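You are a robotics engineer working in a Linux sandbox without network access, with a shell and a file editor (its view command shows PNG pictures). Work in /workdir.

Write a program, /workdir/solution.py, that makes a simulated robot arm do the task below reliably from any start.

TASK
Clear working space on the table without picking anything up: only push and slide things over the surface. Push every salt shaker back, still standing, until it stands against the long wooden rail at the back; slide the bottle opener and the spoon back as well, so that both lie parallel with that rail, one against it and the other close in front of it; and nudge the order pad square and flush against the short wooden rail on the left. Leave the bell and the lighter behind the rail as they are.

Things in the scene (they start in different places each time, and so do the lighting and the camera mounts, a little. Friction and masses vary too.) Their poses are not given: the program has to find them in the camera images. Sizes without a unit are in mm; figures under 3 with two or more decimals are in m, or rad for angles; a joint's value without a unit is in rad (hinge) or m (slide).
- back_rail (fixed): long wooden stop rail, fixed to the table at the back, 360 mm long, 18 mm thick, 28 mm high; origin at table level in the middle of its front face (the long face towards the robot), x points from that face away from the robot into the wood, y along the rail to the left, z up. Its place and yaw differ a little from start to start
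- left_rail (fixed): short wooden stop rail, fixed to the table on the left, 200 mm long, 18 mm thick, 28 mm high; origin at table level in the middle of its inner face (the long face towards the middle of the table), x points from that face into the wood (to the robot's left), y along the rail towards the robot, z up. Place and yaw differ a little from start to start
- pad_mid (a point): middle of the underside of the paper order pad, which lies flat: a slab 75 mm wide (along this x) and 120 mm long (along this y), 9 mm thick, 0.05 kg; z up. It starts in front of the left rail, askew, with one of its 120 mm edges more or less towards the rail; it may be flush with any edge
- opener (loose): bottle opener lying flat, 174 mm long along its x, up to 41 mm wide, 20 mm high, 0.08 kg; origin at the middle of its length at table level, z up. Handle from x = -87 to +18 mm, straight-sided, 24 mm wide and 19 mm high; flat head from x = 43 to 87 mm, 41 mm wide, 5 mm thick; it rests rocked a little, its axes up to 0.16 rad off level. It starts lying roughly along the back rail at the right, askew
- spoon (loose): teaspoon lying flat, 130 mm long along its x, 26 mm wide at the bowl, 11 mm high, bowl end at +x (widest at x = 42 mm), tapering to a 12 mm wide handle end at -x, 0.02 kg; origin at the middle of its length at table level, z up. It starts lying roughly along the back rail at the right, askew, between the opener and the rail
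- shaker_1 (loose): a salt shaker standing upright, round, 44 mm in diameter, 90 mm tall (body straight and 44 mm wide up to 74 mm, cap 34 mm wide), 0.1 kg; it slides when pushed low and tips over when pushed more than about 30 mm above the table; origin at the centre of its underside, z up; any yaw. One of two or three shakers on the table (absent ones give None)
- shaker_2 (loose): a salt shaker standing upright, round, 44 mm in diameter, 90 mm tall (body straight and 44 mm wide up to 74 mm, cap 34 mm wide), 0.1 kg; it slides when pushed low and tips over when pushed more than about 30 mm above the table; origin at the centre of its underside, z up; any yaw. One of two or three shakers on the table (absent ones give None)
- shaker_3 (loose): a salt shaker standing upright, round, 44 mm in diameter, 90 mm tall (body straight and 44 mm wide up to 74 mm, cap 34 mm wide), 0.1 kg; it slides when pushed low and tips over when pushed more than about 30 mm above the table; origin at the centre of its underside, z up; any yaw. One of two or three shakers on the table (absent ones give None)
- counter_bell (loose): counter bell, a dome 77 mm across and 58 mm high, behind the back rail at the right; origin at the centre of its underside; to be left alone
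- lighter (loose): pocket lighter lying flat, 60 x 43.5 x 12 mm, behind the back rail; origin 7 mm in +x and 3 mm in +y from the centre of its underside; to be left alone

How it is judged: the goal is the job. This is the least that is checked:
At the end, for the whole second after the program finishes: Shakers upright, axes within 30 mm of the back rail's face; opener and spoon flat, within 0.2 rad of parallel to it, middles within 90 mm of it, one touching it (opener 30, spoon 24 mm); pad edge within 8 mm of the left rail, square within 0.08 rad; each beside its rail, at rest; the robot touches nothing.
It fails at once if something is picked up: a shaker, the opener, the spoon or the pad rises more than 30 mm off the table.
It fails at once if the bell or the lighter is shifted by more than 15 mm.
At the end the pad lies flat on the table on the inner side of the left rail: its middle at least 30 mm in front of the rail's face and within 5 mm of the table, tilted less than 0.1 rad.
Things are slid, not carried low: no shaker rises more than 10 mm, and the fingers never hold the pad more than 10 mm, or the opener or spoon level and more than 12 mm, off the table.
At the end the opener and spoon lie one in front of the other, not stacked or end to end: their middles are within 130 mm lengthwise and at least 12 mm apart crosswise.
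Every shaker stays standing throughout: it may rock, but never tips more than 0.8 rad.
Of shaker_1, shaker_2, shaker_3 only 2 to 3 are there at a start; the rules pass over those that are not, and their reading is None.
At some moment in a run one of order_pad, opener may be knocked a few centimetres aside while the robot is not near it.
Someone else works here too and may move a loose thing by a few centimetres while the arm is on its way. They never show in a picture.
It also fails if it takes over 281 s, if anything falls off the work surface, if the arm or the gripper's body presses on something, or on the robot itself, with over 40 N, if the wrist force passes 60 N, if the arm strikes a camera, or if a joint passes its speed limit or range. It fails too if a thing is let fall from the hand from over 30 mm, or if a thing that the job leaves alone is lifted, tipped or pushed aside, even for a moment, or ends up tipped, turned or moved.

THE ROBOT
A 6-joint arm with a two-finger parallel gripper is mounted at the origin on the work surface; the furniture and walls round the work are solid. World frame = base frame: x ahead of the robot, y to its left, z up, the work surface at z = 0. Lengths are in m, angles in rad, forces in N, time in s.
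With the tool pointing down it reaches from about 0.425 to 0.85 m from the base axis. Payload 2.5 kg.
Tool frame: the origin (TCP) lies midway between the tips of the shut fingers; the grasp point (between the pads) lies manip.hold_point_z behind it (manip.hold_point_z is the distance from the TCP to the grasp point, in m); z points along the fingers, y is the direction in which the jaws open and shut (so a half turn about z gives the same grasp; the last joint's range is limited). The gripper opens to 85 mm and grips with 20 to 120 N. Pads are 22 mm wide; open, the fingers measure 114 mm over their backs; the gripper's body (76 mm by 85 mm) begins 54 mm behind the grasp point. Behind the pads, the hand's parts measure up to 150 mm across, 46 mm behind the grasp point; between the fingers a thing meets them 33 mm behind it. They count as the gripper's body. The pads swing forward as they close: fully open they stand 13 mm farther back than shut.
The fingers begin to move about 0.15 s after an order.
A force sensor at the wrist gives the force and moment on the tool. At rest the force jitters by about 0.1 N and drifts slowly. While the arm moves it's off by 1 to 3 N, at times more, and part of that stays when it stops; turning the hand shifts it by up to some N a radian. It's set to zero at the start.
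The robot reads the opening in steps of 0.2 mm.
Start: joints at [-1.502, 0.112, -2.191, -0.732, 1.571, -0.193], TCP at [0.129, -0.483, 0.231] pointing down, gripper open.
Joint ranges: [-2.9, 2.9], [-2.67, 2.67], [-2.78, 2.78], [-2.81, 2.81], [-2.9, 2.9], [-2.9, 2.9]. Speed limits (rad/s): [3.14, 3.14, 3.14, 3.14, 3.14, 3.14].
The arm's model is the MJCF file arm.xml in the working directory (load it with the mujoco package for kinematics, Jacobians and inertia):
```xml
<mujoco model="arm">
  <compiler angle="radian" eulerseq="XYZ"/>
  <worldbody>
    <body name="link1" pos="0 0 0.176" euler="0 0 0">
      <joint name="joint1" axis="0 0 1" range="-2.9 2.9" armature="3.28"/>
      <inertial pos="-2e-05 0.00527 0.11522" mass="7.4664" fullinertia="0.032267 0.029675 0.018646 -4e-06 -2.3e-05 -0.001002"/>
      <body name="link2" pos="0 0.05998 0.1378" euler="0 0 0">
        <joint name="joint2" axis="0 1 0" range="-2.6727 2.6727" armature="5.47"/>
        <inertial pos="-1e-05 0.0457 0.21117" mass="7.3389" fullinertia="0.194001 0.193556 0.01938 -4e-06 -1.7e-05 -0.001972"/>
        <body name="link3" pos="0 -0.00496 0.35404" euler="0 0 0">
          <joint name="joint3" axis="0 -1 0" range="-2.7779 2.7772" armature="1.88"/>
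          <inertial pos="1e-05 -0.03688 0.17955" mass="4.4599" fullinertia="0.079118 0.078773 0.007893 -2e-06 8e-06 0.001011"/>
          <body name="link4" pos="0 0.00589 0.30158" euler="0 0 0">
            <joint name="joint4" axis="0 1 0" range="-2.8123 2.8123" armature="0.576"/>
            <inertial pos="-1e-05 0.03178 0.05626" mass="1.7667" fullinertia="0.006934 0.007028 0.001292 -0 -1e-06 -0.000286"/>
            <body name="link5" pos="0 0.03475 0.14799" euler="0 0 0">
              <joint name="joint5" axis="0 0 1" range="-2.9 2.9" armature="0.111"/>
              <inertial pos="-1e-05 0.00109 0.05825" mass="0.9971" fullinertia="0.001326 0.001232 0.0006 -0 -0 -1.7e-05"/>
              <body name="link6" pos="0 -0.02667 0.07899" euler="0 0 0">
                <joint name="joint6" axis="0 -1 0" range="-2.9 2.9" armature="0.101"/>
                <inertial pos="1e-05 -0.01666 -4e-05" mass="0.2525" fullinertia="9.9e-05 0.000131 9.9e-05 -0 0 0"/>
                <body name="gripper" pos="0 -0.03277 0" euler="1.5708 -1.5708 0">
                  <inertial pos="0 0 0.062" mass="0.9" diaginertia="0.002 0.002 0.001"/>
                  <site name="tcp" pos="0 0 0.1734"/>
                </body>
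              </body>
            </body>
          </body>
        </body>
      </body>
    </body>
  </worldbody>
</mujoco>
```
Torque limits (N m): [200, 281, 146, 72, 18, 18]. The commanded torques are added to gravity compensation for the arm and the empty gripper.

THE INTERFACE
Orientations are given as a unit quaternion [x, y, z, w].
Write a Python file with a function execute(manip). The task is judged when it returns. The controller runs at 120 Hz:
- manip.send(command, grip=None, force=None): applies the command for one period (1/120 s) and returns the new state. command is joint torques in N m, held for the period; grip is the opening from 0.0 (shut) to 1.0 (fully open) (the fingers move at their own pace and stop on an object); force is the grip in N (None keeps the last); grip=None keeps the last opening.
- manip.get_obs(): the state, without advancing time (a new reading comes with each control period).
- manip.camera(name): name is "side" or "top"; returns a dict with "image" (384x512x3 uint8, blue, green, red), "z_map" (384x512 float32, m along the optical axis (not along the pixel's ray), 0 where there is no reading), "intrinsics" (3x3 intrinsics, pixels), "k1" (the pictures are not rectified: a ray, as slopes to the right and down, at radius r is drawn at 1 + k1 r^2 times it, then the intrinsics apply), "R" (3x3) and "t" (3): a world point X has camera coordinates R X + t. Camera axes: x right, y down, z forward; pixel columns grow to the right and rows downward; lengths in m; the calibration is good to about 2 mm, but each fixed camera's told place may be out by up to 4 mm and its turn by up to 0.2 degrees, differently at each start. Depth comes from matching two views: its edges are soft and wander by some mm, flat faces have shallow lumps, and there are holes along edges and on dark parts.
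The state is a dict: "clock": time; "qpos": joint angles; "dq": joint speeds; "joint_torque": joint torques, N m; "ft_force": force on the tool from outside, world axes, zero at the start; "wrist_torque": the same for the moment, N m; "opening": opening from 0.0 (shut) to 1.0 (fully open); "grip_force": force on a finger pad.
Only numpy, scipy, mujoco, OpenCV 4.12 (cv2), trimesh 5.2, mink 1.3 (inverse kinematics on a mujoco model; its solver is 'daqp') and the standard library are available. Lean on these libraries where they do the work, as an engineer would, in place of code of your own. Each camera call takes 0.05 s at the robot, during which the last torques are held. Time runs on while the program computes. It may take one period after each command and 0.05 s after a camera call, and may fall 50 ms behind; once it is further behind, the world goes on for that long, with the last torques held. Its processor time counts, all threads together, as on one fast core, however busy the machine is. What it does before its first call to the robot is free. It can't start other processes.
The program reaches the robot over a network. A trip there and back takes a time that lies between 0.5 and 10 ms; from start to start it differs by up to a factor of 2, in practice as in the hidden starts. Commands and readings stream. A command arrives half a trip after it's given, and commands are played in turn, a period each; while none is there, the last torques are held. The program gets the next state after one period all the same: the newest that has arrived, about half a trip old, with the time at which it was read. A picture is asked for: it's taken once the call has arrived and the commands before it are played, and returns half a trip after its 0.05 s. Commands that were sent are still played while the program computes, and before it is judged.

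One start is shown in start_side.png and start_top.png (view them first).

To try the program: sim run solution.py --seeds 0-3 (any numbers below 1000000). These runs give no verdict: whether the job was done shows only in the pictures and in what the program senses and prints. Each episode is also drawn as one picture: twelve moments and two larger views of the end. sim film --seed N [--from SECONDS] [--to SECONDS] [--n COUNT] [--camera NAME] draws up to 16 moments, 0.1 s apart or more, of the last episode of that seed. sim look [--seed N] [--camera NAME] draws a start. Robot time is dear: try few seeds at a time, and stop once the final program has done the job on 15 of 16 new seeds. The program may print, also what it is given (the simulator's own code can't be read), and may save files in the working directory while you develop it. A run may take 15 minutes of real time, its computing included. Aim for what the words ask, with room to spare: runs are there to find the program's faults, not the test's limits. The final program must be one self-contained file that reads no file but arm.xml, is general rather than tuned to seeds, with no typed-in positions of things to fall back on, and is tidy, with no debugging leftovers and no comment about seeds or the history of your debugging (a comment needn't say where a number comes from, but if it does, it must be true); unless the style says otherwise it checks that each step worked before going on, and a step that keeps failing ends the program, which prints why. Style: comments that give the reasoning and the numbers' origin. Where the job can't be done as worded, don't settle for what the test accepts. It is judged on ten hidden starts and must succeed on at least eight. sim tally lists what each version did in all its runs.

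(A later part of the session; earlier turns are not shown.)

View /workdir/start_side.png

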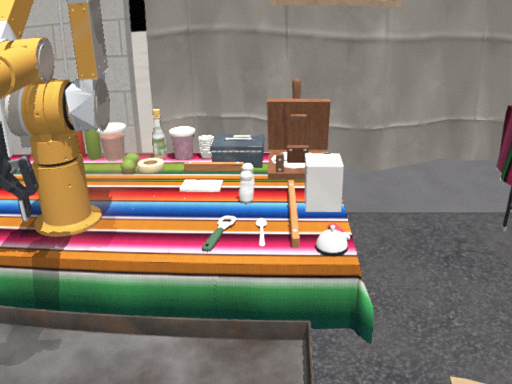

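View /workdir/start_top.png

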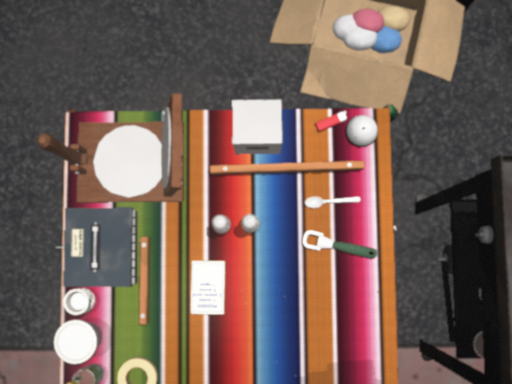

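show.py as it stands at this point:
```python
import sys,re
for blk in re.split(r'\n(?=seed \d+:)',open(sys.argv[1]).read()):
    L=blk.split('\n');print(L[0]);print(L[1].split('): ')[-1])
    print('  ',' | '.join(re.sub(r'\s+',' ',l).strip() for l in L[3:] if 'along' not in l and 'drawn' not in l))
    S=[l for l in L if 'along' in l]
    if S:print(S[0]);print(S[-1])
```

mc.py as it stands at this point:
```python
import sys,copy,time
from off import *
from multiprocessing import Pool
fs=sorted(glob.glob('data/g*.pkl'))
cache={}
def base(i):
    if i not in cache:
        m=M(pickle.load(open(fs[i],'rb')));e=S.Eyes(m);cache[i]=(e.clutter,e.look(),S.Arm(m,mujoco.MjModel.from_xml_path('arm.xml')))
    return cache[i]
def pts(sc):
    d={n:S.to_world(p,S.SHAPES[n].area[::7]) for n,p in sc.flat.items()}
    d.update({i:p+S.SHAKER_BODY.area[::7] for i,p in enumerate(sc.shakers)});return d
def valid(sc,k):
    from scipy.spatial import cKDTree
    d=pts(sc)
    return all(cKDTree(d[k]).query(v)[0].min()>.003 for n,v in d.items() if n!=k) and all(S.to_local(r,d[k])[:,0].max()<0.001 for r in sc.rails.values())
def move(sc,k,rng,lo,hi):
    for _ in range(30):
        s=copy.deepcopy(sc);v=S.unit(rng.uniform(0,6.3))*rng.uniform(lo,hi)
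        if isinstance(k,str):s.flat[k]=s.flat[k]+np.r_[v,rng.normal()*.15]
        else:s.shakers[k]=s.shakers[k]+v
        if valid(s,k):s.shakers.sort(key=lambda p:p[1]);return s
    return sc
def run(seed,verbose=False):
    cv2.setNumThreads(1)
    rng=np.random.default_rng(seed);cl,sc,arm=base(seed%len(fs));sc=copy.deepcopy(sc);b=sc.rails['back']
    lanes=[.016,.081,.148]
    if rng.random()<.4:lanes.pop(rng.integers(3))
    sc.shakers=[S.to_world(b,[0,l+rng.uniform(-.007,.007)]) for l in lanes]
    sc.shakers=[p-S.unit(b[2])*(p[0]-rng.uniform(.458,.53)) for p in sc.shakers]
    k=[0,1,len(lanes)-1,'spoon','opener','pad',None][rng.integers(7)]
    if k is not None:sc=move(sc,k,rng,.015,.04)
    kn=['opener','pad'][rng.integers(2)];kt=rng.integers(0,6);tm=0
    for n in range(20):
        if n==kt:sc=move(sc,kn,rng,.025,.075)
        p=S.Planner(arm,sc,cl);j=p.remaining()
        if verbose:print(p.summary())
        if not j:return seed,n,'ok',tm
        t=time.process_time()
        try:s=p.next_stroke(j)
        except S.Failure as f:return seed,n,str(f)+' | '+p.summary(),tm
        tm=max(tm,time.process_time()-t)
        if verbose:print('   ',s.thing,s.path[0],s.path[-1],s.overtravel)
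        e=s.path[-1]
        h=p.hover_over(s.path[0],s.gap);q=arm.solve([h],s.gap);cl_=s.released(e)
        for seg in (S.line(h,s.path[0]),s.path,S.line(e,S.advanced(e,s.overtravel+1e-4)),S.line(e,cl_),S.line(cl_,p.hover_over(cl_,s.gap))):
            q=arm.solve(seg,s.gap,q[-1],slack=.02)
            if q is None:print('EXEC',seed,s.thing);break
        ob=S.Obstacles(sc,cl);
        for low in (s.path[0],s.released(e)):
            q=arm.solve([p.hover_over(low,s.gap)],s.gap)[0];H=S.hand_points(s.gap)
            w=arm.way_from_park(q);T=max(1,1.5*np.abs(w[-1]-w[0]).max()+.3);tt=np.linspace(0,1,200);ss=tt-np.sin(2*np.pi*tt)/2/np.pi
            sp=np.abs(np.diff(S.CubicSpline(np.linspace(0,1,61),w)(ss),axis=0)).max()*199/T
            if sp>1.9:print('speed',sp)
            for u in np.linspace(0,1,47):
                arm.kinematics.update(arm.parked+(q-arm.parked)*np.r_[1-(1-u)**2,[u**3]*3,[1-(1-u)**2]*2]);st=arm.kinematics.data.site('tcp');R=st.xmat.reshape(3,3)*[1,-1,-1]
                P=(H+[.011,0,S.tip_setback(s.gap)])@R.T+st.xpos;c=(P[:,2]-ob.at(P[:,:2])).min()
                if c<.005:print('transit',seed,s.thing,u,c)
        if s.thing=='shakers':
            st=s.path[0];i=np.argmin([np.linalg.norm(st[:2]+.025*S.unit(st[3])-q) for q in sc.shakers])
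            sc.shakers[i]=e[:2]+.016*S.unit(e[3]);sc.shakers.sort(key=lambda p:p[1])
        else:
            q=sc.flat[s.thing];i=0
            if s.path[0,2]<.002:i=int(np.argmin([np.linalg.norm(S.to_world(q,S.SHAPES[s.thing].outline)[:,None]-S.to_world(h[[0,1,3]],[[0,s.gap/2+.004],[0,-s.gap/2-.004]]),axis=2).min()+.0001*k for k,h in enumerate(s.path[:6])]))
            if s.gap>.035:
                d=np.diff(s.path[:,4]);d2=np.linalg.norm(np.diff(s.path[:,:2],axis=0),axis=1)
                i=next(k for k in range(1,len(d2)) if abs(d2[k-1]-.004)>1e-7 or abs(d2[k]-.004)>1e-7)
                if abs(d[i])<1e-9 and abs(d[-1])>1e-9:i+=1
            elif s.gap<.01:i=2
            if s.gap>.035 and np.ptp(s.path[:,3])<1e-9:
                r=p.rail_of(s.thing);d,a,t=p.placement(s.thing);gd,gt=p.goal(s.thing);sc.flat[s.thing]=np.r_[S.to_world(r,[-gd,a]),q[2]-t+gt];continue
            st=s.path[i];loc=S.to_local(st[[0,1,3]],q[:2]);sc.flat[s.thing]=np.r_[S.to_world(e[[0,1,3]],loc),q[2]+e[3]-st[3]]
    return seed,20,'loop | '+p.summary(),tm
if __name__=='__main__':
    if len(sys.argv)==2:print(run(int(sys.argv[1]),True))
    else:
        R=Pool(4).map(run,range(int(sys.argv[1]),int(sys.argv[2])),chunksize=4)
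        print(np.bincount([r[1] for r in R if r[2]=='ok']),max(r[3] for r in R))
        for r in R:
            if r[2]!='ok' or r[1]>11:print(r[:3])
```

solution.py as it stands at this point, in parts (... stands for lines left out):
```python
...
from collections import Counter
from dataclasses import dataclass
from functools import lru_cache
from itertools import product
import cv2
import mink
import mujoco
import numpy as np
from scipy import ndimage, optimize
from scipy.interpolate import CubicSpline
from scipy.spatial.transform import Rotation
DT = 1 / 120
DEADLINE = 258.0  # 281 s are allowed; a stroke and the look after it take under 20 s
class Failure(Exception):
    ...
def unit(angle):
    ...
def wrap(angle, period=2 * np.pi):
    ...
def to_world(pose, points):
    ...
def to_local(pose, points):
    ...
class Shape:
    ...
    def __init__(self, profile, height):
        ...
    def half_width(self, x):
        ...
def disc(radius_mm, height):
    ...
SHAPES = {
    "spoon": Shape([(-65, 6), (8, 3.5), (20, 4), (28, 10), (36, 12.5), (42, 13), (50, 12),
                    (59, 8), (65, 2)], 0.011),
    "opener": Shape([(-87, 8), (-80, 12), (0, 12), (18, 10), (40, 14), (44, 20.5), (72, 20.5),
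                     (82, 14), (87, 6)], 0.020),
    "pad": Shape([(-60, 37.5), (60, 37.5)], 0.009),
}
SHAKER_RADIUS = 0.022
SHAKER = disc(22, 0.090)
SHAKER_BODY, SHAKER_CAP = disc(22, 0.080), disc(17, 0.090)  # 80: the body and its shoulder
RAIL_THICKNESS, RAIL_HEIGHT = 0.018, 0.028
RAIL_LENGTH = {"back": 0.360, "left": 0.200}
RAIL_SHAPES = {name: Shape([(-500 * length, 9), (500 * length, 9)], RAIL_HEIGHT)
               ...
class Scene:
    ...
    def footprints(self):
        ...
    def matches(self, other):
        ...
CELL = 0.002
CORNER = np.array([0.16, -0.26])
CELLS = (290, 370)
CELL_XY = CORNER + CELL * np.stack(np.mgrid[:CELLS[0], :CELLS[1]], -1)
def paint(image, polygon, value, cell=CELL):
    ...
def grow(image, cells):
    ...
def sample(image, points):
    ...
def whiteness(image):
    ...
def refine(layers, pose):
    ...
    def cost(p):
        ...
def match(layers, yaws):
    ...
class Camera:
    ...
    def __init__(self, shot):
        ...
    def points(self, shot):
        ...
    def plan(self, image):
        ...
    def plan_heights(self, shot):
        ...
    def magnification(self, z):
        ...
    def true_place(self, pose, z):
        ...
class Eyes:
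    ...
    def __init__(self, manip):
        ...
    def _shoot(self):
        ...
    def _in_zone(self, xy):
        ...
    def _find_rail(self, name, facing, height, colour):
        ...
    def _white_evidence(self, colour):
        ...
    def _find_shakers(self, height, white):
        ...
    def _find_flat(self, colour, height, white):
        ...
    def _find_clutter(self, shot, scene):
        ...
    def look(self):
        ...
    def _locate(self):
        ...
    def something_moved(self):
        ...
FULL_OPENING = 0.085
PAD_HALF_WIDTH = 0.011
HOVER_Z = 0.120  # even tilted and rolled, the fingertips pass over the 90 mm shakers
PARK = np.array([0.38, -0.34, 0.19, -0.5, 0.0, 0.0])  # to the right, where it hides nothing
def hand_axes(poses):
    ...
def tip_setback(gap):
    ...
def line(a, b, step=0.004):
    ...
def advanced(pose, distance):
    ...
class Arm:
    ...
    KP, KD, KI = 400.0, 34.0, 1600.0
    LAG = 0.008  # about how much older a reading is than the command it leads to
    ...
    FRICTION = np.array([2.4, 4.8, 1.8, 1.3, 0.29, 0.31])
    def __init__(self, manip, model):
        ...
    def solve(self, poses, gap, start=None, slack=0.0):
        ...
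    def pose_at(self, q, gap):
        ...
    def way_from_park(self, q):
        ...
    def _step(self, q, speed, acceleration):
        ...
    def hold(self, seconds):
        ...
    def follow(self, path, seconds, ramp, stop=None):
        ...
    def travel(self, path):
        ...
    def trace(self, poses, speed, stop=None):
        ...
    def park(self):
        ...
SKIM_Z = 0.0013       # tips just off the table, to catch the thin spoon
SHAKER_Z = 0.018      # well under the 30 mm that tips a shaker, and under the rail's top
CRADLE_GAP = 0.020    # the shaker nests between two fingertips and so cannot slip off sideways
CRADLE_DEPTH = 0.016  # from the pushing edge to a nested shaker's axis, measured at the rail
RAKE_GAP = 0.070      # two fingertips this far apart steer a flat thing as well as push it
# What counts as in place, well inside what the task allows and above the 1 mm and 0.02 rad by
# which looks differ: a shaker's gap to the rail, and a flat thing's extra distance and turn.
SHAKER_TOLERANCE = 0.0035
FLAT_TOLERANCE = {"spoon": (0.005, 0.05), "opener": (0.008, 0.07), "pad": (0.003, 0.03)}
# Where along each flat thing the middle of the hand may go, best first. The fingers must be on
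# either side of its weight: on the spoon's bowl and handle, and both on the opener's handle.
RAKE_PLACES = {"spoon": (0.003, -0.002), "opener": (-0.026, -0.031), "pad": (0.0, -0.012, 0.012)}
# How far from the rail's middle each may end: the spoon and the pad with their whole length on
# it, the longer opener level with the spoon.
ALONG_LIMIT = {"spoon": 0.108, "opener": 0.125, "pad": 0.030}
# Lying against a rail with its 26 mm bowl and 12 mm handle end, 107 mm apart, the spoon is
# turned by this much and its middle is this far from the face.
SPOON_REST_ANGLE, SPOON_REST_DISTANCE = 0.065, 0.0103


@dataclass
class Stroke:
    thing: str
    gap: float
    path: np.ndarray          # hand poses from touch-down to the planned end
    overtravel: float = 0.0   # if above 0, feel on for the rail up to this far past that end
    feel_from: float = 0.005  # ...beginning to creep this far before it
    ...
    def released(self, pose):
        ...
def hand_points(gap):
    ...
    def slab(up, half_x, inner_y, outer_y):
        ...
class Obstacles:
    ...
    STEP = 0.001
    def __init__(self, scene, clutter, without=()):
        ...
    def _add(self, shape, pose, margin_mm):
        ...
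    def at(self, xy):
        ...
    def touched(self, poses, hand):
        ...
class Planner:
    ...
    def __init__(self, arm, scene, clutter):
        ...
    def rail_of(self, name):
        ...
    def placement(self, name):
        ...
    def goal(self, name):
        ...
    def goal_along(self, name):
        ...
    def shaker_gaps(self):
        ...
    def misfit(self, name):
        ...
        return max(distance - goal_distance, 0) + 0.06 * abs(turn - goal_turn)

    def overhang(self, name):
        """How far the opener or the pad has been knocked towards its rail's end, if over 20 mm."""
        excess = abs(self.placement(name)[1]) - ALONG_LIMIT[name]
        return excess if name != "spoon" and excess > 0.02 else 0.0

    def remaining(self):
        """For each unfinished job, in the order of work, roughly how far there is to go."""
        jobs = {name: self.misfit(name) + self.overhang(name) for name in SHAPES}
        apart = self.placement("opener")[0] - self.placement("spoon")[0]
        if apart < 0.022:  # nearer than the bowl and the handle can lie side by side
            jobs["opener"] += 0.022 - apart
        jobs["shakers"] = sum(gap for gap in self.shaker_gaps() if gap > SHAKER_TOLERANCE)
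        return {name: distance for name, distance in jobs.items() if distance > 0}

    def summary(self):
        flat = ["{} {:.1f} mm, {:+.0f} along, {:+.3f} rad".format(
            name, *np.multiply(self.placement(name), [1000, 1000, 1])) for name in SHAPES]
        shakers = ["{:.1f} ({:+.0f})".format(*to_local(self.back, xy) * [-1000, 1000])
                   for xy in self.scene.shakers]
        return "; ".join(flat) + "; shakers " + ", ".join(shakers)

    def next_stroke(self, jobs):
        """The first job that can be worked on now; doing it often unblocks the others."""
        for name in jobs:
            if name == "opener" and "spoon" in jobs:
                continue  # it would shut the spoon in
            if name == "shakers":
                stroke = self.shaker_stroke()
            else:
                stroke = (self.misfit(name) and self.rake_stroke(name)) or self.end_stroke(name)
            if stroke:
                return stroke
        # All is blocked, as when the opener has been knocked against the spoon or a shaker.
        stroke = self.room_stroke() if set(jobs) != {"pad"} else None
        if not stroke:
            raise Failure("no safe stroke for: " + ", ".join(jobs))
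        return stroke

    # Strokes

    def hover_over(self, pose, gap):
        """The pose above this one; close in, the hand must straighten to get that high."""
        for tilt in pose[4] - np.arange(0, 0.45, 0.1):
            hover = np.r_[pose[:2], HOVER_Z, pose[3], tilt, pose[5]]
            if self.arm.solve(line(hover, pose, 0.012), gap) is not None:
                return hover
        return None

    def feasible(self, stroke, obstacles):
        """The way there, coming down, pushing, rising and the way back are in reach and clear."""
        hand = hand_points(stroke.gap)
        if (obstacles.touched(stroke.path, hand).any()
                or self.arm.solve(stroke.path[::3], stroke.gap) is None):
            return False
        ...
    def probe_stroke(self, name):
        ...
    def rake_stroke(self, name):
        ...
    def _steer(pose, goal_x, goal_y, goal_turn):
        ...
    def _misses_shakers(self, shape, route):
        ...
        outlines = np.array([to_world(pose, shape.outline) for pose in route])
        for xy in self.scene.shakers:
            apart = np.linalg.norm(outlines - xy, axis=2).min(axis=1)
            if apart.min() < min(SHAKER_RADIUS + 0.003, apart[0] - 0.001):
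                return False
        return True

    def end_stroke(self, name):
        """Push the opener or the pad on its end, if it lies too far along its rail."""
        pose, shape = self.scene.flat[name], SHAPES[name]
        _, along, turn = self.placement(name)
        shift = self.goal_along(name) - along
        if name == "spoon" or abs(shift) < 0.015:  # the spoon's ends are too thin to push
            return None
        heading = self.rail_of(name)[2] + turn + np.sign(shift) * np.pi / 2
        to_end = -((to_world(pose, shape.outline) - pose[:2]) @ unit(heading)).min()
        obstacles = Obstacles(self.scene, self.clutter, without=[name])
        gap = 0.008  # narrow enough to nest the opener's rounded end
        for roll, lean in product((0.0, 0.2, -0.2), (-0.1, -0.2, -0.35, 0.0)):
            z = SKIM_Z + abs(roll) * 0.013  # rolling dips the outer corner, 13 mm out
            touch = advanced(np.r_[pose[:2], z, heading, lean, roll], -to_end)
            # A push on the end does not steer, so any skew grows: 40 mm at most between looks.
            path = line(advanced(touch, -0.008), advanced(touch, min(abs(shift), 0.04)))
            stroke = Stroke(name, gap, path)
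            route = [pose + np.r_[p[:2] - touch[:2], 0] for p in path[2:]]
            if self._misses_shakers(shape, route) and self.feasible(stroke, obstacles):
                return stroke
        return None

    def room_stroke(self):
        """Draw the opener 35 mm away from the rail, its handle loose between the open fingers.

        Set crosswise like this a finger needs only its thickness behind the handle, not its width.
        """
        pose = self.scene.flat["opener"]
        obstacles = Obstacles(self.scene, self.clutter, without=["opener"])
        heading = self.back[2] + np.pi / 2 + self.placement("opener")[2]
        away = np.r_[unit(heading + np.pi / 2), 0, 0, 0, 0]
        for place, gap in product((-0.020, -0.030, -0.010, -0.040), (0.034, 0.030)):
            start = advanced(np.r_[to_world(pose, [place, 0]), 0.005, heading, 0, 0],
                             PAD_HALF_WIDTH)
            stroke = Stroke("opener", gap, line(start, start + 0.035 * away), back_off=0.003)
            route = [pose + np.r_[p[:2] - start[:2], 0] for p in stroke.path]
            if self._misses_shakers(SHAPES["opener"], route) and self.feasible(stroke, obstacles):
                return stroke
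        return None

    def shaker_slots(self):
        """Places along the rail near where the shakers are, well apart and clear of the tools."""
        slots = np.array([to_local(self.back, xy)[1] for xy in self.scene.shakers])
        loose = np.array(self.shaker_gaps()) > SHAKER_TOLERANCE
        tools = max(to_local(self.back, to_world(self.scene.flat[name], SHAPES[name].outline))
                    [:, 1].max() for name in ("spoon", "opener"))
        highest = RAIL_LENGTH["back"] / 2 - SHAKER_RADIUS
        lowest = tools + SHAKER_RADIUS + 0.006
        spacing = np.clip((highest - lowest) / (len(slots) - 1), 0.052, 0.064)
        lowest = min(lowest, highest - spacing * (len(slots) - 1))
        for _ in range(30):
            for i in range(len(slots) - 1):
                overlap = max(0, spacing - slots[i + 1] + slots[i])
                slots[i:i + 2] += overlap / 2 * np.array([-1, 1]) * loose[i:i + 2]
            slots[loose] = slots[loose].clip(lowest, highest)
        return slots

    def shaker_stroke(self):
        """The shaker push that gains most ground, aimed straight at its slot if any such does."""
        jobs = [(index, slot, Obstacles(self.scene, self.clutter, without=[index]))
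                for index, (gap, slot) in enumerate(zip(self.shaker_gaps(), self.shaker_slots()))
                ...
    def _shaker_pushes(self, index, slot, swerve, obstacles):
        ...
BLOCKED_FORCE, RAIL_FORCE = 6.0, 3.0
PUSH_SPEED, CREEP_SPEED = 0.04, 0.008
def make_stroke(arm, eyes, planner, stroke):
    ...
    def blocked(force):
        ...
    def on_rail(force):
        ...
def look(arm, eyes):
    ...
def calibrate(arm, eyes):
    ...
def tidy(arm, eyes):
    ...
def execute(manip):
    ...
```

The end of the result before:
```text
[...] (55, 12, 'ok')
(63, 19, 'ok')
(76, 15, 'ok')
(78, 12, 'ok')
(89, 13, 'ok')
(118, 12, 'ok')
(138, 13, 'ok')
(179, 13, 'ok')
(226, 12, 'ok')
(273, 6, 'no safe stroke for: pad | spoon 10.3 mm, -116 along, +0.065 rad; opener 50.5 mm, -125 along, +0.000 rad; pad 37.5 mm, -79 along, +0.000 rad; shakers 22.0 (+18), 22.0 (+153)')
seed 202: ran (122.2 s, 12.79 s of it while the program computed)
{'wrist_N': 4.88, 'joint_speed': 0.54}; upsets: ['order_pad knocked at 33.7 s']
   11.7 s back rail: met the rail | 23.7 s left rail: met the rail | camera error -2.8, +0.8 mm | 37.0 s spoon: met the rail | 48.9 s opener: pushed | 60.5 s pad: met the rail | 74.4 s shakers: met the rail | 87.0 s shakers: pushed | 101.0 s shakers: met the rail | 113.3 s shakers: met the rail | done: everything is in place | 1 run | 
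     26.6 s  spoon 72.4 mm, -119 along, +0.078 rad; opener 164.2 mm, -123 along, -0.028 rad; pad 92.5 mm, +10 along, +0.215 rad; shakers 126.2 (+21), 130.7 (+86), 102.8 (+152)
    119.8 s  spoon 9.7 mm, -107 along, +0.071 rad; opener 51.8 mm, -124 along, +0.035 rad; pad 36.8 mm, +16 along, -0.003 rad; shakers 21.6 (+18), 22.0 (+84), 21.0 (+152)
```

```bash
cd /workdir; md5sum solution.py; for r in 300-303 304-307 308-311 312-315; do sim run solution.py --seeds $r > g$r.log; python show.py g$r.log; [ $(grep -c "done: every" g$r.log) -eq 4 ] || break; done
```

```text
ffbf26ad56dfae7f3371b7177465b891  solution.py
seed 300: ran (119.31 s, 12.92 s of it while the program computed)
{'wrist_N': 4.36, 'joint_speed': 0.55}; upsets: ['order_pad was moved 15 mm at 16.2 s']
   12.2 s back rail: met the rail | 17.8 s left rail: something was moved | 31.3 s left rail: met the rail | camera error +1.3, +0.6 mm | 44.5 s spoon: met the rail | 56.1 s opener: pushed | 69.4 s pad: met the rail | 83.7 s shakers: met the rail | 97.0 s shakers: pushed | 110.4 s shakers: met the rail | done: everything is in place
     34.2 s  spoon 68.8 mm, -133 along, -0.024 rad; opener 153.8 mm, -125 along, -0.031 rad; pad 120.3 mm, +20 along, -0.053 rad; shakers 85.1 (+15), 107.4 (+79), 82.6 (+148)
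    116.9 s  spoon 10.0 mm, -112 along, +0.072 rad; opener 52.3 mm, -125 along, +0.022 rad; pad 36.8 mm, +20 along, +0.003 rad; shakers 21.6 (+14), 24.9 (+79), 20.8 (+147)
seed 301: ran (120.47 s, 12.61 s of it while the program computed)
{'wrist_N': 4.44, 'joint_speed': 0.55}; upsets: ['order_pad was moved 23 mm at 16.3 s']
   12.4 s back rail: met the rail | 17.9 s left rail: something was moved | 32.0 s left rail: met the rail | camera error +2.5, +5.7 mm | 45.1 s spoon: met the rail | 56.9 s opener: pushed | 69.7 s pad: met the rail | 83.5 s shakers: met the rail | 98.0 s shakers: met the rail | 111.5 s shakers: met the rail | done: everything is in place
     35.0 s  spoon 66.8 mm, -117 along, -0.238 rad; opener 154.1 mm, -114 along, -0.236 rad; pad 100.5 mm, +12 along, +0.094 rad; shakers 106.0 (+19), 81.3 (+86), 85.7 (+157)
    118.1 s  spoon 10.5 mm, -107 along, +0.076 rad; opener 51.5 mm, -115 along, +0.035 rad; pad 38.3 mm, +13 along, +0.010 rad; shakers 21.4 (+18), 21.8 (+86), 21.0 (+158)
seed 302: ran (131.4 s, 13.97 s of it while the program computed)
{'wrist_N': 4.29, 'joint_speed': 0.55}; upsets: ['order_pad was moved 35 mm at 15.3 s']
   11.4 s back rail: met the rail | 17.0 s left rail: something was moved | 30.8 s left rail: met the rail | camera error -5.7, +2.7 mm | 44.2 s spoon: met the rail | 56.4 s opener: pushed | 68.6 s pad: met the rail | 83.8 s shakers: met the rail | 96.4 s shakers: pushed | 110.4 s shakers: met the rail | 122.5 s shakers: met the rail | done: everything is in place
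     33.7 s  spoon 77.3 mm, -118 along, +0.110 rad; opener 176.9 mm, -131 along, -0.120 rad; pad 74.3 mm, +3 along, +0.384 rad; shakers 110.9 (+16), 100.3 (+82), 112.6 (+151)
    128.9 s  spoon 9.9 mm, -107 along, +0.067 rad; opener 50.8 mm, -125 along, +0.030 rad; pad 36.2 mm, +4 along, -0.006 rad; shakers 20.9 (+16), 21.1 (+82), 21.1 (+154)
seed 303: ran (119.77 s, 12.19 s of it while the program computed)
{'wrist_N': 4.26, 'joint_speed': 0.55}; upsets: ['opener knocked at 55.2 s']
   11.4 s back rail: met the rail | 23.3 s left rail: met the rail | camera error -4.8, +0.5 mm | 36.2 s spoon: met the rail | 47.5 s opener: pushed | 57.2 s pad: something was moved | 68.2 s opener: pushed | 81.3 s pad: met the rail | 96.5 s shakers: met the rail | 111.0 s shakers: met the rail | done: everything is in place | 4 run | 
     26.2 s  spoon 63.3 mm, -127 along, -0.150 rad; opener 144.5 mm, -126 along, +0.042 rad; pad 118.4 mm, +28 along, -0.288 rad; shakers 123.6 (+79), 133.9 (+147)
    117.5 s  spoon 10.1 mm, -109 along, +0.072 rad; opener 51.8 mm, -95 along, +0.018 rad; pad 36.2 mm, +28 along, +0.002 rad; shakers 21.9 (+77), 21.7 (+148)
seed 304: ran (100.81 s, 10.47 s of it while the program computed)
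{'wrist_N': 5.21, 'joint_speed': 0.55}
   12.2 s back rail: met the rail | 23.7 s left rail: met the rail | camera error +0.4, -3.9 mm | 36.9 s spoon: met the rail | 49.1 s opener: pushed | 62.8 s pad: met the rail | 77.4 s shakers: met the rail | 92.0 s shakers: met the rail | done: everything is in place
     26.7 s  spoon 75.9 mm, -117 along, +0.091 rad; opener 174.2 mm, -132 along, -0.087 rad; pad 140.2 mm, -9 along, -0.397 rad; shakers 126.9 (+10), 105.5 (+143)
     98.4 s  spoon 10.9 mm, -107 along, +0.064 rad; opener 52.1 mm, -125 along, +0.028 rad; pad 36.7 mm, -9 along, +0.001 rad; shakers 21.6 (+11), 21.3 (+144)
seed 305: ran (131.31 s, 14.13 s of it while the program computed)
{'wrist_N': 3.94, 'joint_speed': 0.55}; upsets: ['order_pad was moved 32 mm at 15.9 s', 'order_pad knocked at 19.0 s']
   12.1 s back rail: met the rail | 17.7 s left rail: something was moved | 30.9 s left rail: met the rail | camera error -0.9, -4.1 mm | 44.2 s spoon: met the rail | 56.6 s opener: pushed | 68.4 s pad: met the rail | 83.1 s shakers: met the rail | 96.1 s shakers: pushed | 110.4 s shakers: met the rail | 122.3 s shakers: met the rail | done: everything is in place
     33.9 s  spoon 75.6 mm, -116 along, +0.102 rad; opener 178.3 mm, -132 along, -0.225 rad; pad 44.8 mm, -25 along, -0.156 rad; shakers 116.5 (+13), 124.5 (+84), 117.3 (+150)
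    128.9 s  spoon 10.5 mm, -107 along, +0.068 rad; opener 52.5 mm, -125 along, +0.021 rad; pad 36.1 mm, -20 along, -0.003 rad; shakers 21.0 (+11), 22.2 (+80), 21.2 (+150)
seed 306: ran (106.43 s, 11.55 s of it while the program computed)
{'wrist_N': 4.93, 'joint_speed': 0.55}; upsets: ['order_pad was moved 31 mm at 15.7 s']
   12.0 s back rail: met the rail | 17.4 s left rail: something was moved | 30.8 s left rail: met the rail | camera error -1.5, -0.6 mm | 43.8 s spoon: met the rail | 55.8 s opener: pushed | 69.7 s pad: met the rail | 83.5 s shakers: met the rail | 97.7 s shakers: met the rail | done: everything is in place
     33.7 s  spoon 65.9 mm, -119 along, -0.219 rad; opener 163.8 mm, -122 along, -0.241 rad; pad 127.6 mm, +61 along, +0.452 rad; shakers 114.2 (+18), 84.3 (+152)
    104.0 s  spoon 10.1 mm, -108 along, +0.073 rad; opener 51.7 mm, -122 along, +0.022 rad; pad 36.7 mm, +41 along, -0.007 rad; shakers 22.2 (+18), 21.1 (+152)
seed 307: ran (124.39 s, 12.4 s of it while the program computed)
{'wrist_N': 4.16, 'joint_speed': 0.55}
   11.7 s back rail: met the rail | 23.1 s left rail: met the rail | camera error -2.2, -4.8 mm | 36.4 s spoon: met the rail | 48.3 s opener: pushed | 61.8 s pad: met the rail | 76.1 s shakers: met the rail | 89.2 s shakers: pushed | 103.6 s shakers: met the rail | 115.6 s shakers: met the rail | done: everything is in place | 4 run | 
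     26.0 s  spoon 75.2 mm, -113 along, -0.253 rad; opener 174.5 mm, -125 along, +0.224 rad; pad 133.5 mm, +8 along, +0.326 rad; shakers 93.0 (+15), 127.1 (+84), 118.3 (+151)
    122.1 s  spoon 10.2 mm, -107 along, +0.067 rad; opener 51.9 mm, -123 along, +0.023 rad; pad 36.4 mm, +8 along, +0.007 rad; shakers 22.5 (+14), 22.8 (+81), 22.4 (+151)
seed 308: ran (117.29 s, 12.27 s of it while the program computed)
{'wrist_N': 4.4, 'joint_speed': 0.55}; upsets: ['order_pad was moved 21 mm at 15.9 s', 'order_pad knocked at 49.0 s']
   12.2 s back rail: met the rail | 17.6 s left rail: something was moved | 31.2 s left rail: met the rail | camera error +2.0, +1.0 mm | 44.5 s spoon: met the rail | 53.2 s opener: something was moved | 64.5 s opener: pushed | 78.9 s pad: met the rail | 93.8 s shakers: met the rail | 108.4 s shakers: met the rail | done: everything is in place
     34.1 s  spoon 77.2 mm, -113 along, +0.126 rad; opener 156.8 mm, -126 along, +0.191 rad; pad 131.1 mm, -32 along, -0.104 rad; shakers 107.7 (+13), 117.3 (+152)
    114.9 s  spoon 9.9 mm, -107 along, +0.070 rad; opener 51.4 mm, -124 along, +0.026 rad; pad 36.2 mm, +3 along, +0.007 rad; shakers 20.7 (+13), 21.1 (+154)
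seed 309: ran (125.17 s, 13.44 s of it while the program computed)
{'wrist_N': 4.57, 'joint_speed': 0.55}; upsets: ['order_pad knocked at 38.6 s']
   11.0 s back rail: met the rail | 23.3 s left rail: met the rail | camera error -8.2, +3.2 mm | 36.2 s spoon: met the rail | 40.1 s opener: something was moved | 51.5 s opener: pushed | 64.3 s pad: met the rail | 78.4 s shakers: met the rail | 90.5 s shakers: pushed | 103.7 s shakers: met the rail | 116.1 s shakers: met the rail | done: everything is in place
     26.2 s  spoon 64.4 mm, -123 along, +0.115 rad; opener 148.9 mm, -116 along, -0.010 rad; pad 129.2 mm, -40 along, +0.226 rad; shakers 79.9 (+22), 68.1 (+90), 87.6 (+158)
    122.9 s  spoon 10.1 mm, -107 along, +0.072 rad; opener 51.8 mm, -118 along, +0.020 rad; pad 36.2 mm, -12 along, -0.001 rad; shakers 21.2 (+23), 22.2 (+91), 21.8 (+158)
seed 310: ran (99.28 s, 10.51 s of it while the program computed)
{'wrist_N': 4.59, 'joint_speed': 0.55}
   12.0 s back rail: met the rail | 23.7 s left rail: met the rail | camera error +0.2, -2.3 mm | 36.8 s spoon: met the rail | 48.8 s opener: pushed | 62.4 s pad: met the rail | 76.4 s shakers: met the rail | 90.4 s shakers: met the rail | done: everything is in place
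     26.6 s  spoon 66.1 mm, -134 along, -0.310 rad; opener 166.7 mm, -128 along, -0.106 rad; pad 136.2 mm, -4 along, -0.032 rad; shakers 82.1 (+77), 103.9 (+149)
     96.9 s  spoon 10.2 mm, -118 along, +0.064 rad; opener 52.4 mm, -126 along, +0.033 rad; pad 37.1 mm, -5 along, -0.014 rad; shakers 21.0 (+73), 21.8 (+149)
seed 311: ran (99.71 s, 10.39 s of it while the program computed)
{'wrist_N': 4.18, 'joint_speed': 0.55}; upsets: ['order_pad knocked at 35.1 s']
   11.2 s back rail: met the rail | 22.9 s left rail: met the rail | camera error -6.2, -1.9 mm | 36.0 s spoon: met the rail | 47.8 s opener: pushed | 62.4 s pad: met the rail | 76.6 s shakers: met the rail | 90.8 s shakers: met the rail | done: everything is in place | 4 run | 
     25.9 s  spoon 69.5 mm, -107 along, -0.174 rad; opener 167.4 mm, -127 along, +0.084 rad; pad 137.9 mm, -2 along, +0.448 rad; shakers 87.1 (+81), 99.0 (+151)
     97.2 s  spoon 10.3 mm, -106 along, +0.072 rad; opener 51.8 mm, -125 along, +0.028 rad; pad 36.8 mm, +22 along, +0.005 rad; shakers 20.9 (+78), 21.2 (+150)
seed 312: ran (129.77 s, 13.63 s of it while the program computed)
{'wrist_N': 4.74, 'joint_speed': 0.55}; upsets: ['order_pad was moved 31 mm at 16.5 s', 'order_pad knocked at 20.7 s']
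   12.6 s back rail: met the rail | 18.0 s left rail: something was moved | 31.8 s left rail: met the rail | camera error +3.0, +3.0 mm | 44.9 s spoon: met the rail | 56.7 s opener: pushed | 68.6 s pad: met the rail | 83.2 s shakers: met the rail | 96.6 s shakers: pushed | 109.2 s shakers: pushed | 121.1 s shakers: met the rail | done: everything is in place
     34.7 s  spoon 66.8 mm, -123 along, +0.023 rad; opener 161.5 mm, -133 along, -0.072 rad; pad 50.1 mm, +29 along, -0.141 rad; shakers 96.4 (+14), 109.2 (+81), 94.2 (+145)
    127.5 s  spoon 10.3 mm, -108 along, +0.067 rad; opener 51.6 mm, -125 along, +0.020 rad; pad 35.8 mm, +35 along, -0.013 rad; shakers 21.6 (+13), 21.8 (+82), 25.5 (+148)
seed 313: ran (121.03 s, 12.44 s of it while the program computed)
{'wrist_N': 3.98, 'joint_speed': 0.55}; upsets: ['order_pad was moved 16 mm at 15.6 s', 'opener knocked at 55.7 s']
   11.8 s back rail: met the rail | 17.3 s left rail: something was moved | 30.1 s left rail: met the rail | camera error -2.7, -5.9 mm | 43.3 s spoon: met the rail | 55.2 s opener: pushed | 64.3 s opener: pushed | 73.5 s opener: pushed | 87.0 s pad: met the rail | 102.1 s shakers: met the rail | 116.1 s shakers: met the rail | stopped: no safe stroke for: opener
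     33.0 s  spoon 73.0 mm, -119 along, -0.039 rad; opener 165.3 mm, -121 along, +0.134 rad; pad 117.0 mm, +42 along, -0.268 rad; shakers 111.2 (+84), 104.4 (+151)
    118.4 s  spoon 8.6 mm, -108 along, +0.034 rad; opener 27.2 mm, -104 along, +0.024 rad; pad 36.7 mm, +31 along, +0.004 rad; shakers 22.2 (+83), 21.3 (+151)
seed 314: ran (130.92 s, 14.76 s of it while the program computed)
{'wrist_N': 4.11, 'joint_speed': 0.55}; upsets: ['order_pad was moved 18 mm at 16.3 s', 'opener knocked at 36.4 s']
   12.3 s back rail: met the rail | 17.9 s left rail: something was moved | 31.7 s left rail: met the rail | camera error +0.3, +1.9 mm | 37.2 s spoon: something was moved | 50.0 s pad: met the rail | 62.5 s shakers: pushed | 75.4 s shakers: pushed | 87.8 s shakers: pushed | 101.2 s shakers: met the rail | 113.4 s shakers: met the rail | 125.9 s shakers: met the rail | stopped: no safe stroke for: spoon, opener
     34.7 s  spoon 78.0 mm, -112 along, -0.058 rad; opener 167.8 mm, -122 along, +0.226 rad; pad 90.3 mm, -39 along, +0.181 rad; shakers 138.2 (+14), 107.9 (+79), 102.8 (+145)
    128.1 s  spoon 75.8 mm, -111 along, +0.038 rad; opener 100.3 mm, -91 along, +0.056 rad; pad 37.5 mm, -30 along, +0.001 rad; shakers 21.8 (+23), 21.4 (+87), 21.6 (+152)
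seed 315: ran (123.88 s, 13.04 s of it while the program computed)
{'wrist_N': 4.32, 'joint_speed': 0.48}; upsets: ['opener knocked at 58.1 s']
   12.4 s back rail: met the rail | 24.5 s left rail: met the rail | camera error +3.7, +2.0 mm | 37.7 s spoon: met the rail | 49.5 s opener: pushed | 63.0 s pad: met the rail | 74.1 s opener: pushed | 83.2 s opener: pushed | 92.3 s opener: pushed | 101.5 s opener: pushed | 110.7 s opener: pushed | 120.0 s opener: pushed | stopped: five strokes have brought the opener no nearer | 4 run | 
     27.4 s  spoon 73.7 mm, -112 along, +0.126 rad; opener 163.9 mm, -128 along, +0.166 rad; pad 129.9 mm, +21 along, +0.231 rad; shakers 76.3 (+19), 81.5 (+81)
    121.2 s  spoon 10.1 mm, -108 along, +0.065 rad; opener 28.3 mm, -175 along, +0.722 rad; pad 36.9 mm, +21 along, +0.002 rad; shakers 76.3 (+19), 81.6 (+81)
```

```bash
cd /workdir; awk '/^seed 313:/,0' g312-315.log | cut -c1-110 | grep -v rail; python - <<'E'
import cv2,glob,numpy as np,os
ims=[cv2.imread(max(glob.glob('pics/film_*_%d.png'%s),key=os.path.getmtime))[675:,:600][150:290,290:480] for s in (313,314,315)]
cv2.imwrite('m.png',cv2.resize(np.hstack(ims),None,fx=3.3,fy=3.3,interpolation=cv2.INTER_CUBIC))
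E
sim film --seed 315 --from 57.8 --to 76 --n 8 --camera top
```

View /workdir/m.png

```text
seed 313: ran (121.03 s, 12.44 s of it while the program computed)
  peaks (forces smoothed over 0.04 s; joint_speed as a share of its limit): {'wrist_N': 3.98, 'joint_speed': 0
  printed:
    camera error -2.7, -5.9 mm
     33.0 s  spoon 73.0 mm, -119 along, -0.039 rad; opener 165.3 mm, -121 along, +0.134 rad; pad 117.0 mm, +42
     44.8 s  spoon 10.1 mm, -108 along, +0.069 rad; opener 165.4 mm, -121 along, +0.133 rad; pad 116.9 mm, +42
     55.2 s  opener: pushed
     56.5 s  spoon 8.2 mm, -107 along, +0.063 rad; opener 29.3 mm, -105 along, +0.125 rad; pad 117.2 mm, +42 a
     64.3 s  opener: pushed
     65.7 s  spoon 8.2 mm, -108 along, +0.058 rad; opener 28.7 mm, -104 along, +0.099 rad; pad 116.6 mm, +41 a
     73.5 s  opener: pushed
     75.0 s  spoon 8.6 mm, -108 along, +0.034 rad; opener 27.1 mm, -104 along, +0.027 rad; pad 117.0 mm, +42 a
     89.7 s  spoon 8.6 mm, -108 along, +0.034 rad; opener 27.2 mm, -104 along, +0.024 rad; pad 36.8 mm, +30 al
    104.5 s  spoon 8.5 mm, -108 along, +0.038 rad; opener 26.9 mm, -104 along, +0.030 rad; pad 36.4 mm, +30 al
    118.4 s  spoon 8.6 mm, -108 along, +0.034 rad; opener 27.2 mm, -104 along, +0.024 rad; pad 36.7 mm, +31 al
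    stopped: no safe stroke for: opener
seed 314: ran (130.92 s, 14.76 s of it while the program computed)
  peaks (forces smoothed over 0.04 s; joint_speed as a share of its limit): {'wrist_N': 4.11, 'joint_speed': 0
  printed:
    camera error +0.3, +1.9 mm
     34.7 s  spoon 78.0 mm, -112 along, -0.058 rad; opener 167.8 mm, -122 along, +0.226 rad; pad 90.3 mm, -39 
     37.2 s  spoon: something was moved
     38.8 s  spoon 75.8 mm, -111 along, +0.037 rad; opener 100.2 mm, -91 along, +0.053 rad; pad 90.6 mm, -39 a
     52.6 s  spoon 75.8 mm, -111 along, +0.038 rad; opener 100.3 mm, -91 along, +0.055 rad; pad 37.4 mm, -30 a
     62.5 s  shakers: pushed
     65.0 s  spoon 75.8 mm, -111 along, +0.038 rad; opener 100.5 mm, -91 along, +0.048 rad; pad 37.4 mm, -30 a
     75.4 s  shakers: pushed
     77.7 s  spoon 75.8 mm, -111 along, +0.037 rad; opener 100.2 mm, -91 along, +0.055 rad; pad 37.2 mm, -30 a
     87.8 s  shakers: pushed
     90.2 s  spoon 75.7 mm, -111 along, +0.035 rad; opener 100.2 mm, -91 along, +0.051 rad; pad 37.4 mm, -30 a
    103.2 s  spoon 75.8 mm, -111 along, +0.038 rad; opener 100.3 mm, -91 along, +0.055 rad; pad 37.2 mm, -30 a
    115.7 s  spoon 75.7 mm, -111 along, +0.035 rad; opener 100.2 mm, -91 along, +0.052 rad; pad 37.4 mm, -30 a
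    128.1 s  spoon 75.8 mm, -111 along, +0.038 rad; opener 100.3 mm, -91 along, +0.056 rad; pad 37.5 mm, -30 a
    stopped: no safe stroke for: spoon, opener
seed 315: ran (123.88 s, 13.04 s of it while the program computed)
  peaks (forces smoothed over 0.04 s; joint_speed as a share of its limit): {'wrist_N': 4.32, 'joint_speed': 0
  printed:
    camera error +3.7, +2.0 mm
     27.4 s  spoon 73.7 mm, -112 along, +0.126 rad; opener 163.9 mm, -128 along, +0.166 rad; pad 129.9 mm, +21
     39.2 s  spoon 10.1 mm, -108 along, +0.065 rad; opener 163.8 mm, -128 along, +0.170 rad; pad 129.7 mm, +21
     49.5 s  opener: pushed
     50.9 s  spoon 10.1 mm, -108 along, +0.065 rad; opener 52.0 mm, -124 along, +0.026 rad; pad 129.8 mm, +21 
     65.7 s  spoon 10.1 mm, -108 along, +0.065 rad; opener 33.7 mm, -181 along, +0.963 rad; pad 36.9 mm, +21 a
     74.1 s  opener: pushed
     75.3 s  spoon 10.1 mm, -108 along, +0.065 rad; opener 29.1 mm, -177 along, +0.690 rad; pad 36.9 mm, +21 a
     83.2 s  opener: pushed
     84.4 s  spoon 10.1 mm, -108 along, +0.065 rad; opener 29.1 mm, -176 along, +0.740 rad; pad 36.7 mm, +21 a
     92.3 s  opener: pushed
     93.6 s  spoon 10.1 mm, -108 along, +0.065 rad; opener 28.4 mm, -176 along, +0.714 rad; pad 36.9 mm, +21 a
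    101.5 s  opener: pushed
    102.8 s  spoon 10.1 mm, -108 along, +0.065 rad; opener 28.5 mm, -176 along, +0.732 rad; pad 36.8 mm, +21 a
    110.7 s  opener: pushed
    112.0 s  spoon 10.1 mm, -108 along, +0.065 rad; opener 28.0 mm, -175 along, +0.734 rad; pad 36.8 mm, +21 a
    120.0 s  opener: pushed
    121.2 s  spoon 10.1 mm, -108 along, +0.065 rad; opener 28.3 mm, -175 along, +0.722 rad; pad 36.9 mm, +21 a
    stopped: five strokes have brought the opener no nearer
seed 312 drawn, picture: /workdir/pics/film_50_312.png
seed 313 drawn, picture: /workdir/pics/film_50_313.png
seed 314 drawn, picture: /workdir/pics/film_50_314.png
seed 315 drawn, picture: /workdir/pics/film_50_315.png
4 run
picture: /workdir/pics/part_2_315.png
```

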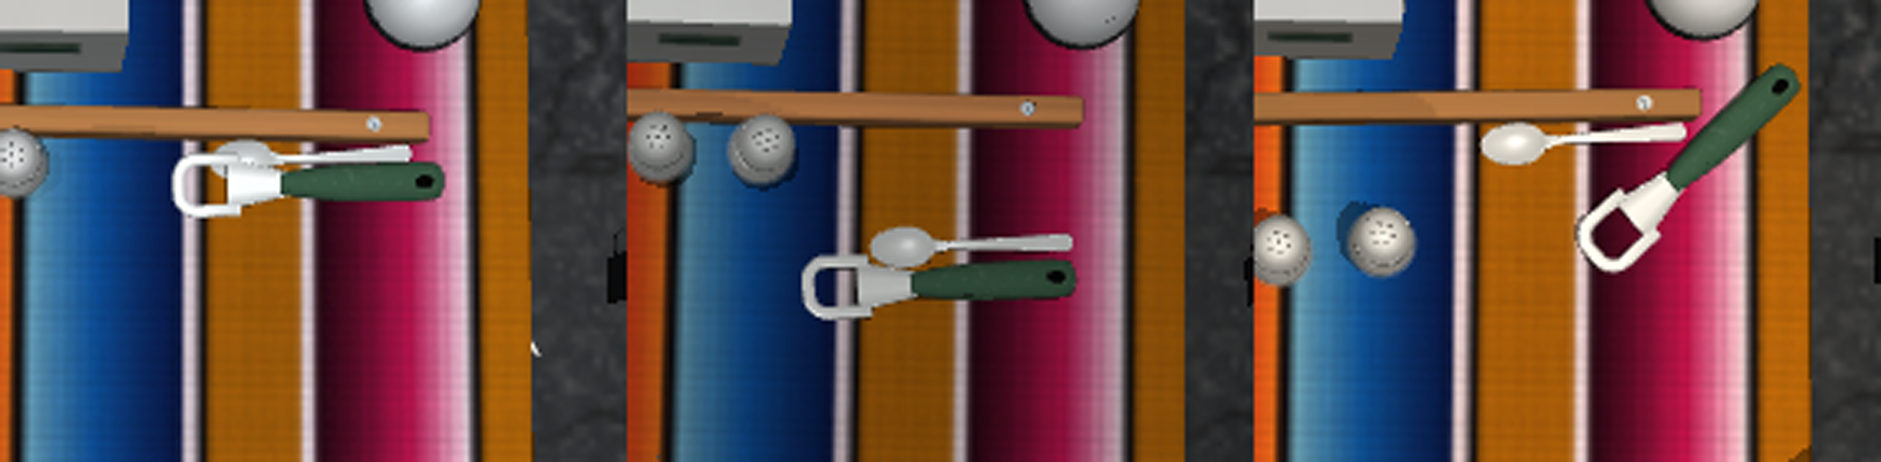

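```bash
cd /workdir; cp solution.py v3.py; python - <<'E'
s=open('solution.py').read()
def rep(a,b):
    global s
    assert s.count(a)==1,(s.count(a),a); s=s.replace(a,b)
rep('''    def remaining(self):''','''    def overlap(self):
        """How far the opener has ridden over the spoon, if more than the 3 mm a look may err."""
        spoon = to_world(self.scene.flat["spoon"], SHAPES["spoon"].outline)
        x, y = to_local(self.scene.flat["opener"], spoon).T
        depth = np.max(SHAPES["opener"].half_width(x) - np.abs(y))
        return depth if depth > 0.003 else 0.0

    def opener_jammed(self):
        """Whether pushing it further back cannot help: part of its handle is too far back now."""
        handle = to_world(self.scene.flat["opener"], [[-0.065, 0], [0.013, 0]])  # the finger places
        too_far = -to_local(self.back, handle)[:, 0].max() < self.goal("opener")[0]
        return self.overlap() > 0 or (too_far and self.misfit("opener") > 0)

    def remaining(self):''')
rep('''        apart = self.placement("opener")[0] - self.placement("spoon")[0]
        if apart < 0.022:  # nearer than the bowl and the handle can lie side by side
            jobs["opener"] += 0.022 - apart
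''','''        jobs["opener"] += self.overlap()
''')
a=s.index("    def next_stroke(self");b=s.index("    # Strokes\n")
s=s[:a]+'''    def next_stroke(self, jobs):
        """The first job that can be worked on now; doing it often unblocks the others."""
        for name in jobs:
            if name == "shakers":
                stroke = self.shaker_stroke()
            elif name == "opener" and ("spoon" in jobs or self.opener_jammed()):
                # Pushed back now it would shut the spoon in, or only wedge itself tighter.
                stroke = self.free_opener() if self.opener_crowds_spoon() else None
            else:
                stroke = (self.misfit(name) and self.rake_stroke(name)) or self.end_stroke(name)
            if stroke:
                return stroke
        # All is blocked, as when the opener has been knocked in among the shakers.
        stroke = self.free_opener() if set(jobs) != {"pad"} else None
        if not stroke:
            raise Failure("no safe stroke for: " + ", ".join(jobs))
        return stroke

    def opener_crowds_spoon(self):
        apart = self.placement("opener")[0] - self.placement("spoon")[0]
        return apart < SPOON_ROOM - 0.01 or self.opener_jammed()

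    def free_opener(self):
        """Get the opener out into the open; first in from the rail's end, near the table's edge."""
        return ((self.overhang("opener") and self.end_stroke("opener"))
                or self.room_stroke() or self.end_stroke("opener"))

'''+s[b:]
rep('''SPOON_REST_ANGLE, SPOON_REST_DISTANCE = 0.065, 0.0103
''','''SPOON_REST_ANGLE, SPOON_REST_DISTANCE = 0.065, 0.0103
# Between the middles of spoon and opener: half the bowl, a finger, half the head, and 30 mm spare.
SPOON_ROOM = 0.013 + 0.022 + 0.0205 + 0.030
''')
rep("SHAKER_TOLERANCE = 0.0035","SHAKER_TOLERANCE = 0.002")
rep('''            if self._misses_shakers(shape, route) and self.feasible(stroke, obstacles):
                return stroke
        return None

    def room_stroke''','''            if (self._misses_shakers(shape, route) and self._misses_rail(name, route)
                    and self.feasible(stroke, obstacles)):
                return stroke
        return None

    def room_stroke''')
rep('''    def end_stroke(self, name):''','''    def _misses_rail(self, name, route):
        """The thing gets no nearer its rail than it is, or than a spoon lying there would allow."""
        points = to_local(self.rail_of(name),
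                          [to_world(pose, SHAPES[name].outline) for pose in route])
        beside = np.abs(points[..., 1]) < RAIL_LENGTH["left" if name == "pad" else "back"] / 2
        deepest = np.where(beside, points[..., 0], -np.inf).max(axis=1)
        return deepest.max() < max(deepest[0], -0.026) + 0.003

    def end_stroke(self, name):''')
a=s.index("    def room_stroke");b=s.index("    def shaker_slots")
s=s[:a]+'''    def room_stroke(self):
        """Draw the opener away from the spoon, turning it parallel, its handle loose in the jaws.

        Set crosswise like this a finger needs only its thickness behind the handle, not its width;
        and as the handle is the higher, the finger can stay above a spoon that lies close by.
        """
        pose = self.scene.flat["opener"]
        distance, along, turn = self.placement("opener")
        travel = max(self.placement("spoon")[0] + SPOON_ROOM - distance, 0.03, 0.05 * abs(turn))
        share = np.linspace(0, 1, int(travel / 0.004) + 1)
        turns = turn * np.clip(1 - share / 0.7, 0, 1)
        # Loose jaws can only push crosswise, so the way bends as the opener turns.
        steps = -unit(self.back[2] + turns).T * travel * np.diff(share, prepend=0)[:, None]
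        obstacles = Obstacles(self.scene, self.clutter, without=["opener"])
        gap = 0.032
        # Best is the middle of its weight, about 20 mm into the handle.
        for play, z, place in product((0.004, 0.002), (0.005, SHAPES["spoon"].height + 0.0025),
                                      (-0.02, -0.03, -0.01, -0.04, 0.0, -0.05)):
            held = np.c_[to_world(pose, [place, 0]) + np.cumsum(steps, axis=0),
                         pose[2] + turns - turn]
            route = [np.r_[to_world(p, [-place, 0]), p[2]] for p in held]
            aside = gap / 2 - 0.012 - play  # leaves that play between far finger and handle
            path = np.array([np.r_[to_world(np.r_[p[:2], heading], [PAD_HALF_WIDTH, aside]),
                                   z, heading, 0, 0]
                             for p, heading in zip(held, self.back[2] + np.pi / 2 + turns)])
            stroke = Stroke("opener", gap, path, back_off=0.003)
            outward = abs(to_local(self.back, route[-1][:2])[1])
            if (outward < max(abs(along) + 0.005, RAIL_LENGTH["back"] / 2)  # stay on the table
                    and self._misses_shakers(SHAPES["opener"], route)
                    and self._misses_rail("opener", route) and self.feasible(stroke, obstacles)):
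                return stroke
        return None

'''+s[b:]
open('solution.py','w').write(s)
m=open('mc.py').read()
m=m.replace("if n==kt:sc=move(sc,kn,rng,.025,.075)","if n==kt:sc=knock(sc,rng) if KN else move(sc,kn,rng,.025,.075)")
m=m.replace("def run(","""import os
KN=os.environ.get('KN')
def knock(sc,rng):
    from scipy.spatial import cKDTree
    for _ in range(200):
        s=copy.deepcopy(sc);s.flat['opener']=s.flat['opener']+np.r_[S.unit(rng.uniform(0,6.3))*rng.uniform(.02,.075),rng.normal()*.4]
        d=pts(s);o=d['opener'];L=S.to_local(s.rails['back'],o)
        hd=S.to_world(s.flat['opener'],[p for p in S.SHAPES['opener'].area[::7] if p[0]<.02])
        if ((L[:,0]>0)&(L[:,1]>-.18)).any() or cKDTree(hd).query(d['spoon'])[0].min()<.002:continue
        if S.to_local(s.rails['back'],s.flat['opener'][:2])[0]>S.to_local(s.rails['back'],s.flat['spoon'][:2])[0]:continue
        if all(cKDTree(o).query(d[i])[0].min()>.002 for i in range(len(s.shakers))):return s
    return sc
def run(""").replace("    if k is not None:sc","    if k is not None and not KN:sc").replace("kt=rng.integers(0,6)","kt=rng.integers(0,4)")
m=m.replace("            if s.gap>.035 and np.ptp","            if .03<s.gap<.035:i=0\n            if s.gap>.035 and np.ptp")
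open('mc.py','w').write(m)
E
export OMP_NUM_THREADS=1 OPENBLAS_NUM_THREADS=1; awk 'length>100{print FILENAME":"NR}' solution.py; KN=1 python mc.py 0 400 | cut -c1-220
```

```text
transit 232 shakers 0.9565217391304348 -0.04210212564463195
[ 0  0  0  0  0 47 66 79 89 61 33 11  3  3  1  0  1] 0.5797283259999944
(1, 13, 'ok')
(5, 12, 'ok')
(47, 11, 'no safe stroke for: shakers | spoon 10.3 mm, -108 along, +0.065 rad; opener 50.5 mm, -71 along, +0.000 rad; pad 37.5 mm, +14 along, +0.000 rad; shakers 67.2 (+20), 22.0 (+101), 22.0 (+158)')
(62, 16, 'ok')
(76, 12, 'ok')
(77, 12, 'ok')
(100, 20, 'loop | spoon 10.3 mm, -108 along, +0.065 rad; opener 50.5 mm, -58 along, +0.000 rad; pad 37.5 mm, -22 along, +0.000 rad; shakers 22.0 (+49), 22.0 (+106), 29.1 (+156)')
(178, 14, 'no safe stroke for: shakers | spoon 10.3 mm, -108 along, +0.065 rad; opener 50.5 mm, -66 along, +0.000 rad; pad 37.5 mm, -13 along, +0.000 rad; shakers 73.9 (+42), 46.5 (+85), 32.8 (+157)')
(186, 13, 'ok')
(219, 13, 'ok')
(272, 6, 'no safe stroke for: opener | spoon 10.3 mm, -107 along, +0.065 rad; opener 73.3 mm, -163 along, +0.959 rad; pad 37.5 mm, +7 along, +0.000 rad; shakers 22.0 (+14), 22.0 (+83), 22.0 (+151)')
(284, 6, 'no safe stroke for: opener | spoon 10.3 mm, -107 along, +0.065 rad; opener 56.0 mm, -79 along, -0.567 rad; pad 37.5 mm, +7 along, +0.000 rad; shakers 22.0 (+26), 22.0 (+90), 22.0 (+154)')
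(287, 10, 'no safe stroke for: shakers | spoon 10.3 mm, -108 along, +0.065 rad; opener 50.5 mm, -69 along, +0.000 rad; pad 37.5 mm, +14 along, +0.000 rad; shakers 79.9 (+19), 33.9 (+78), 22.0 (+160)')
(351, 14, 'ok')
```

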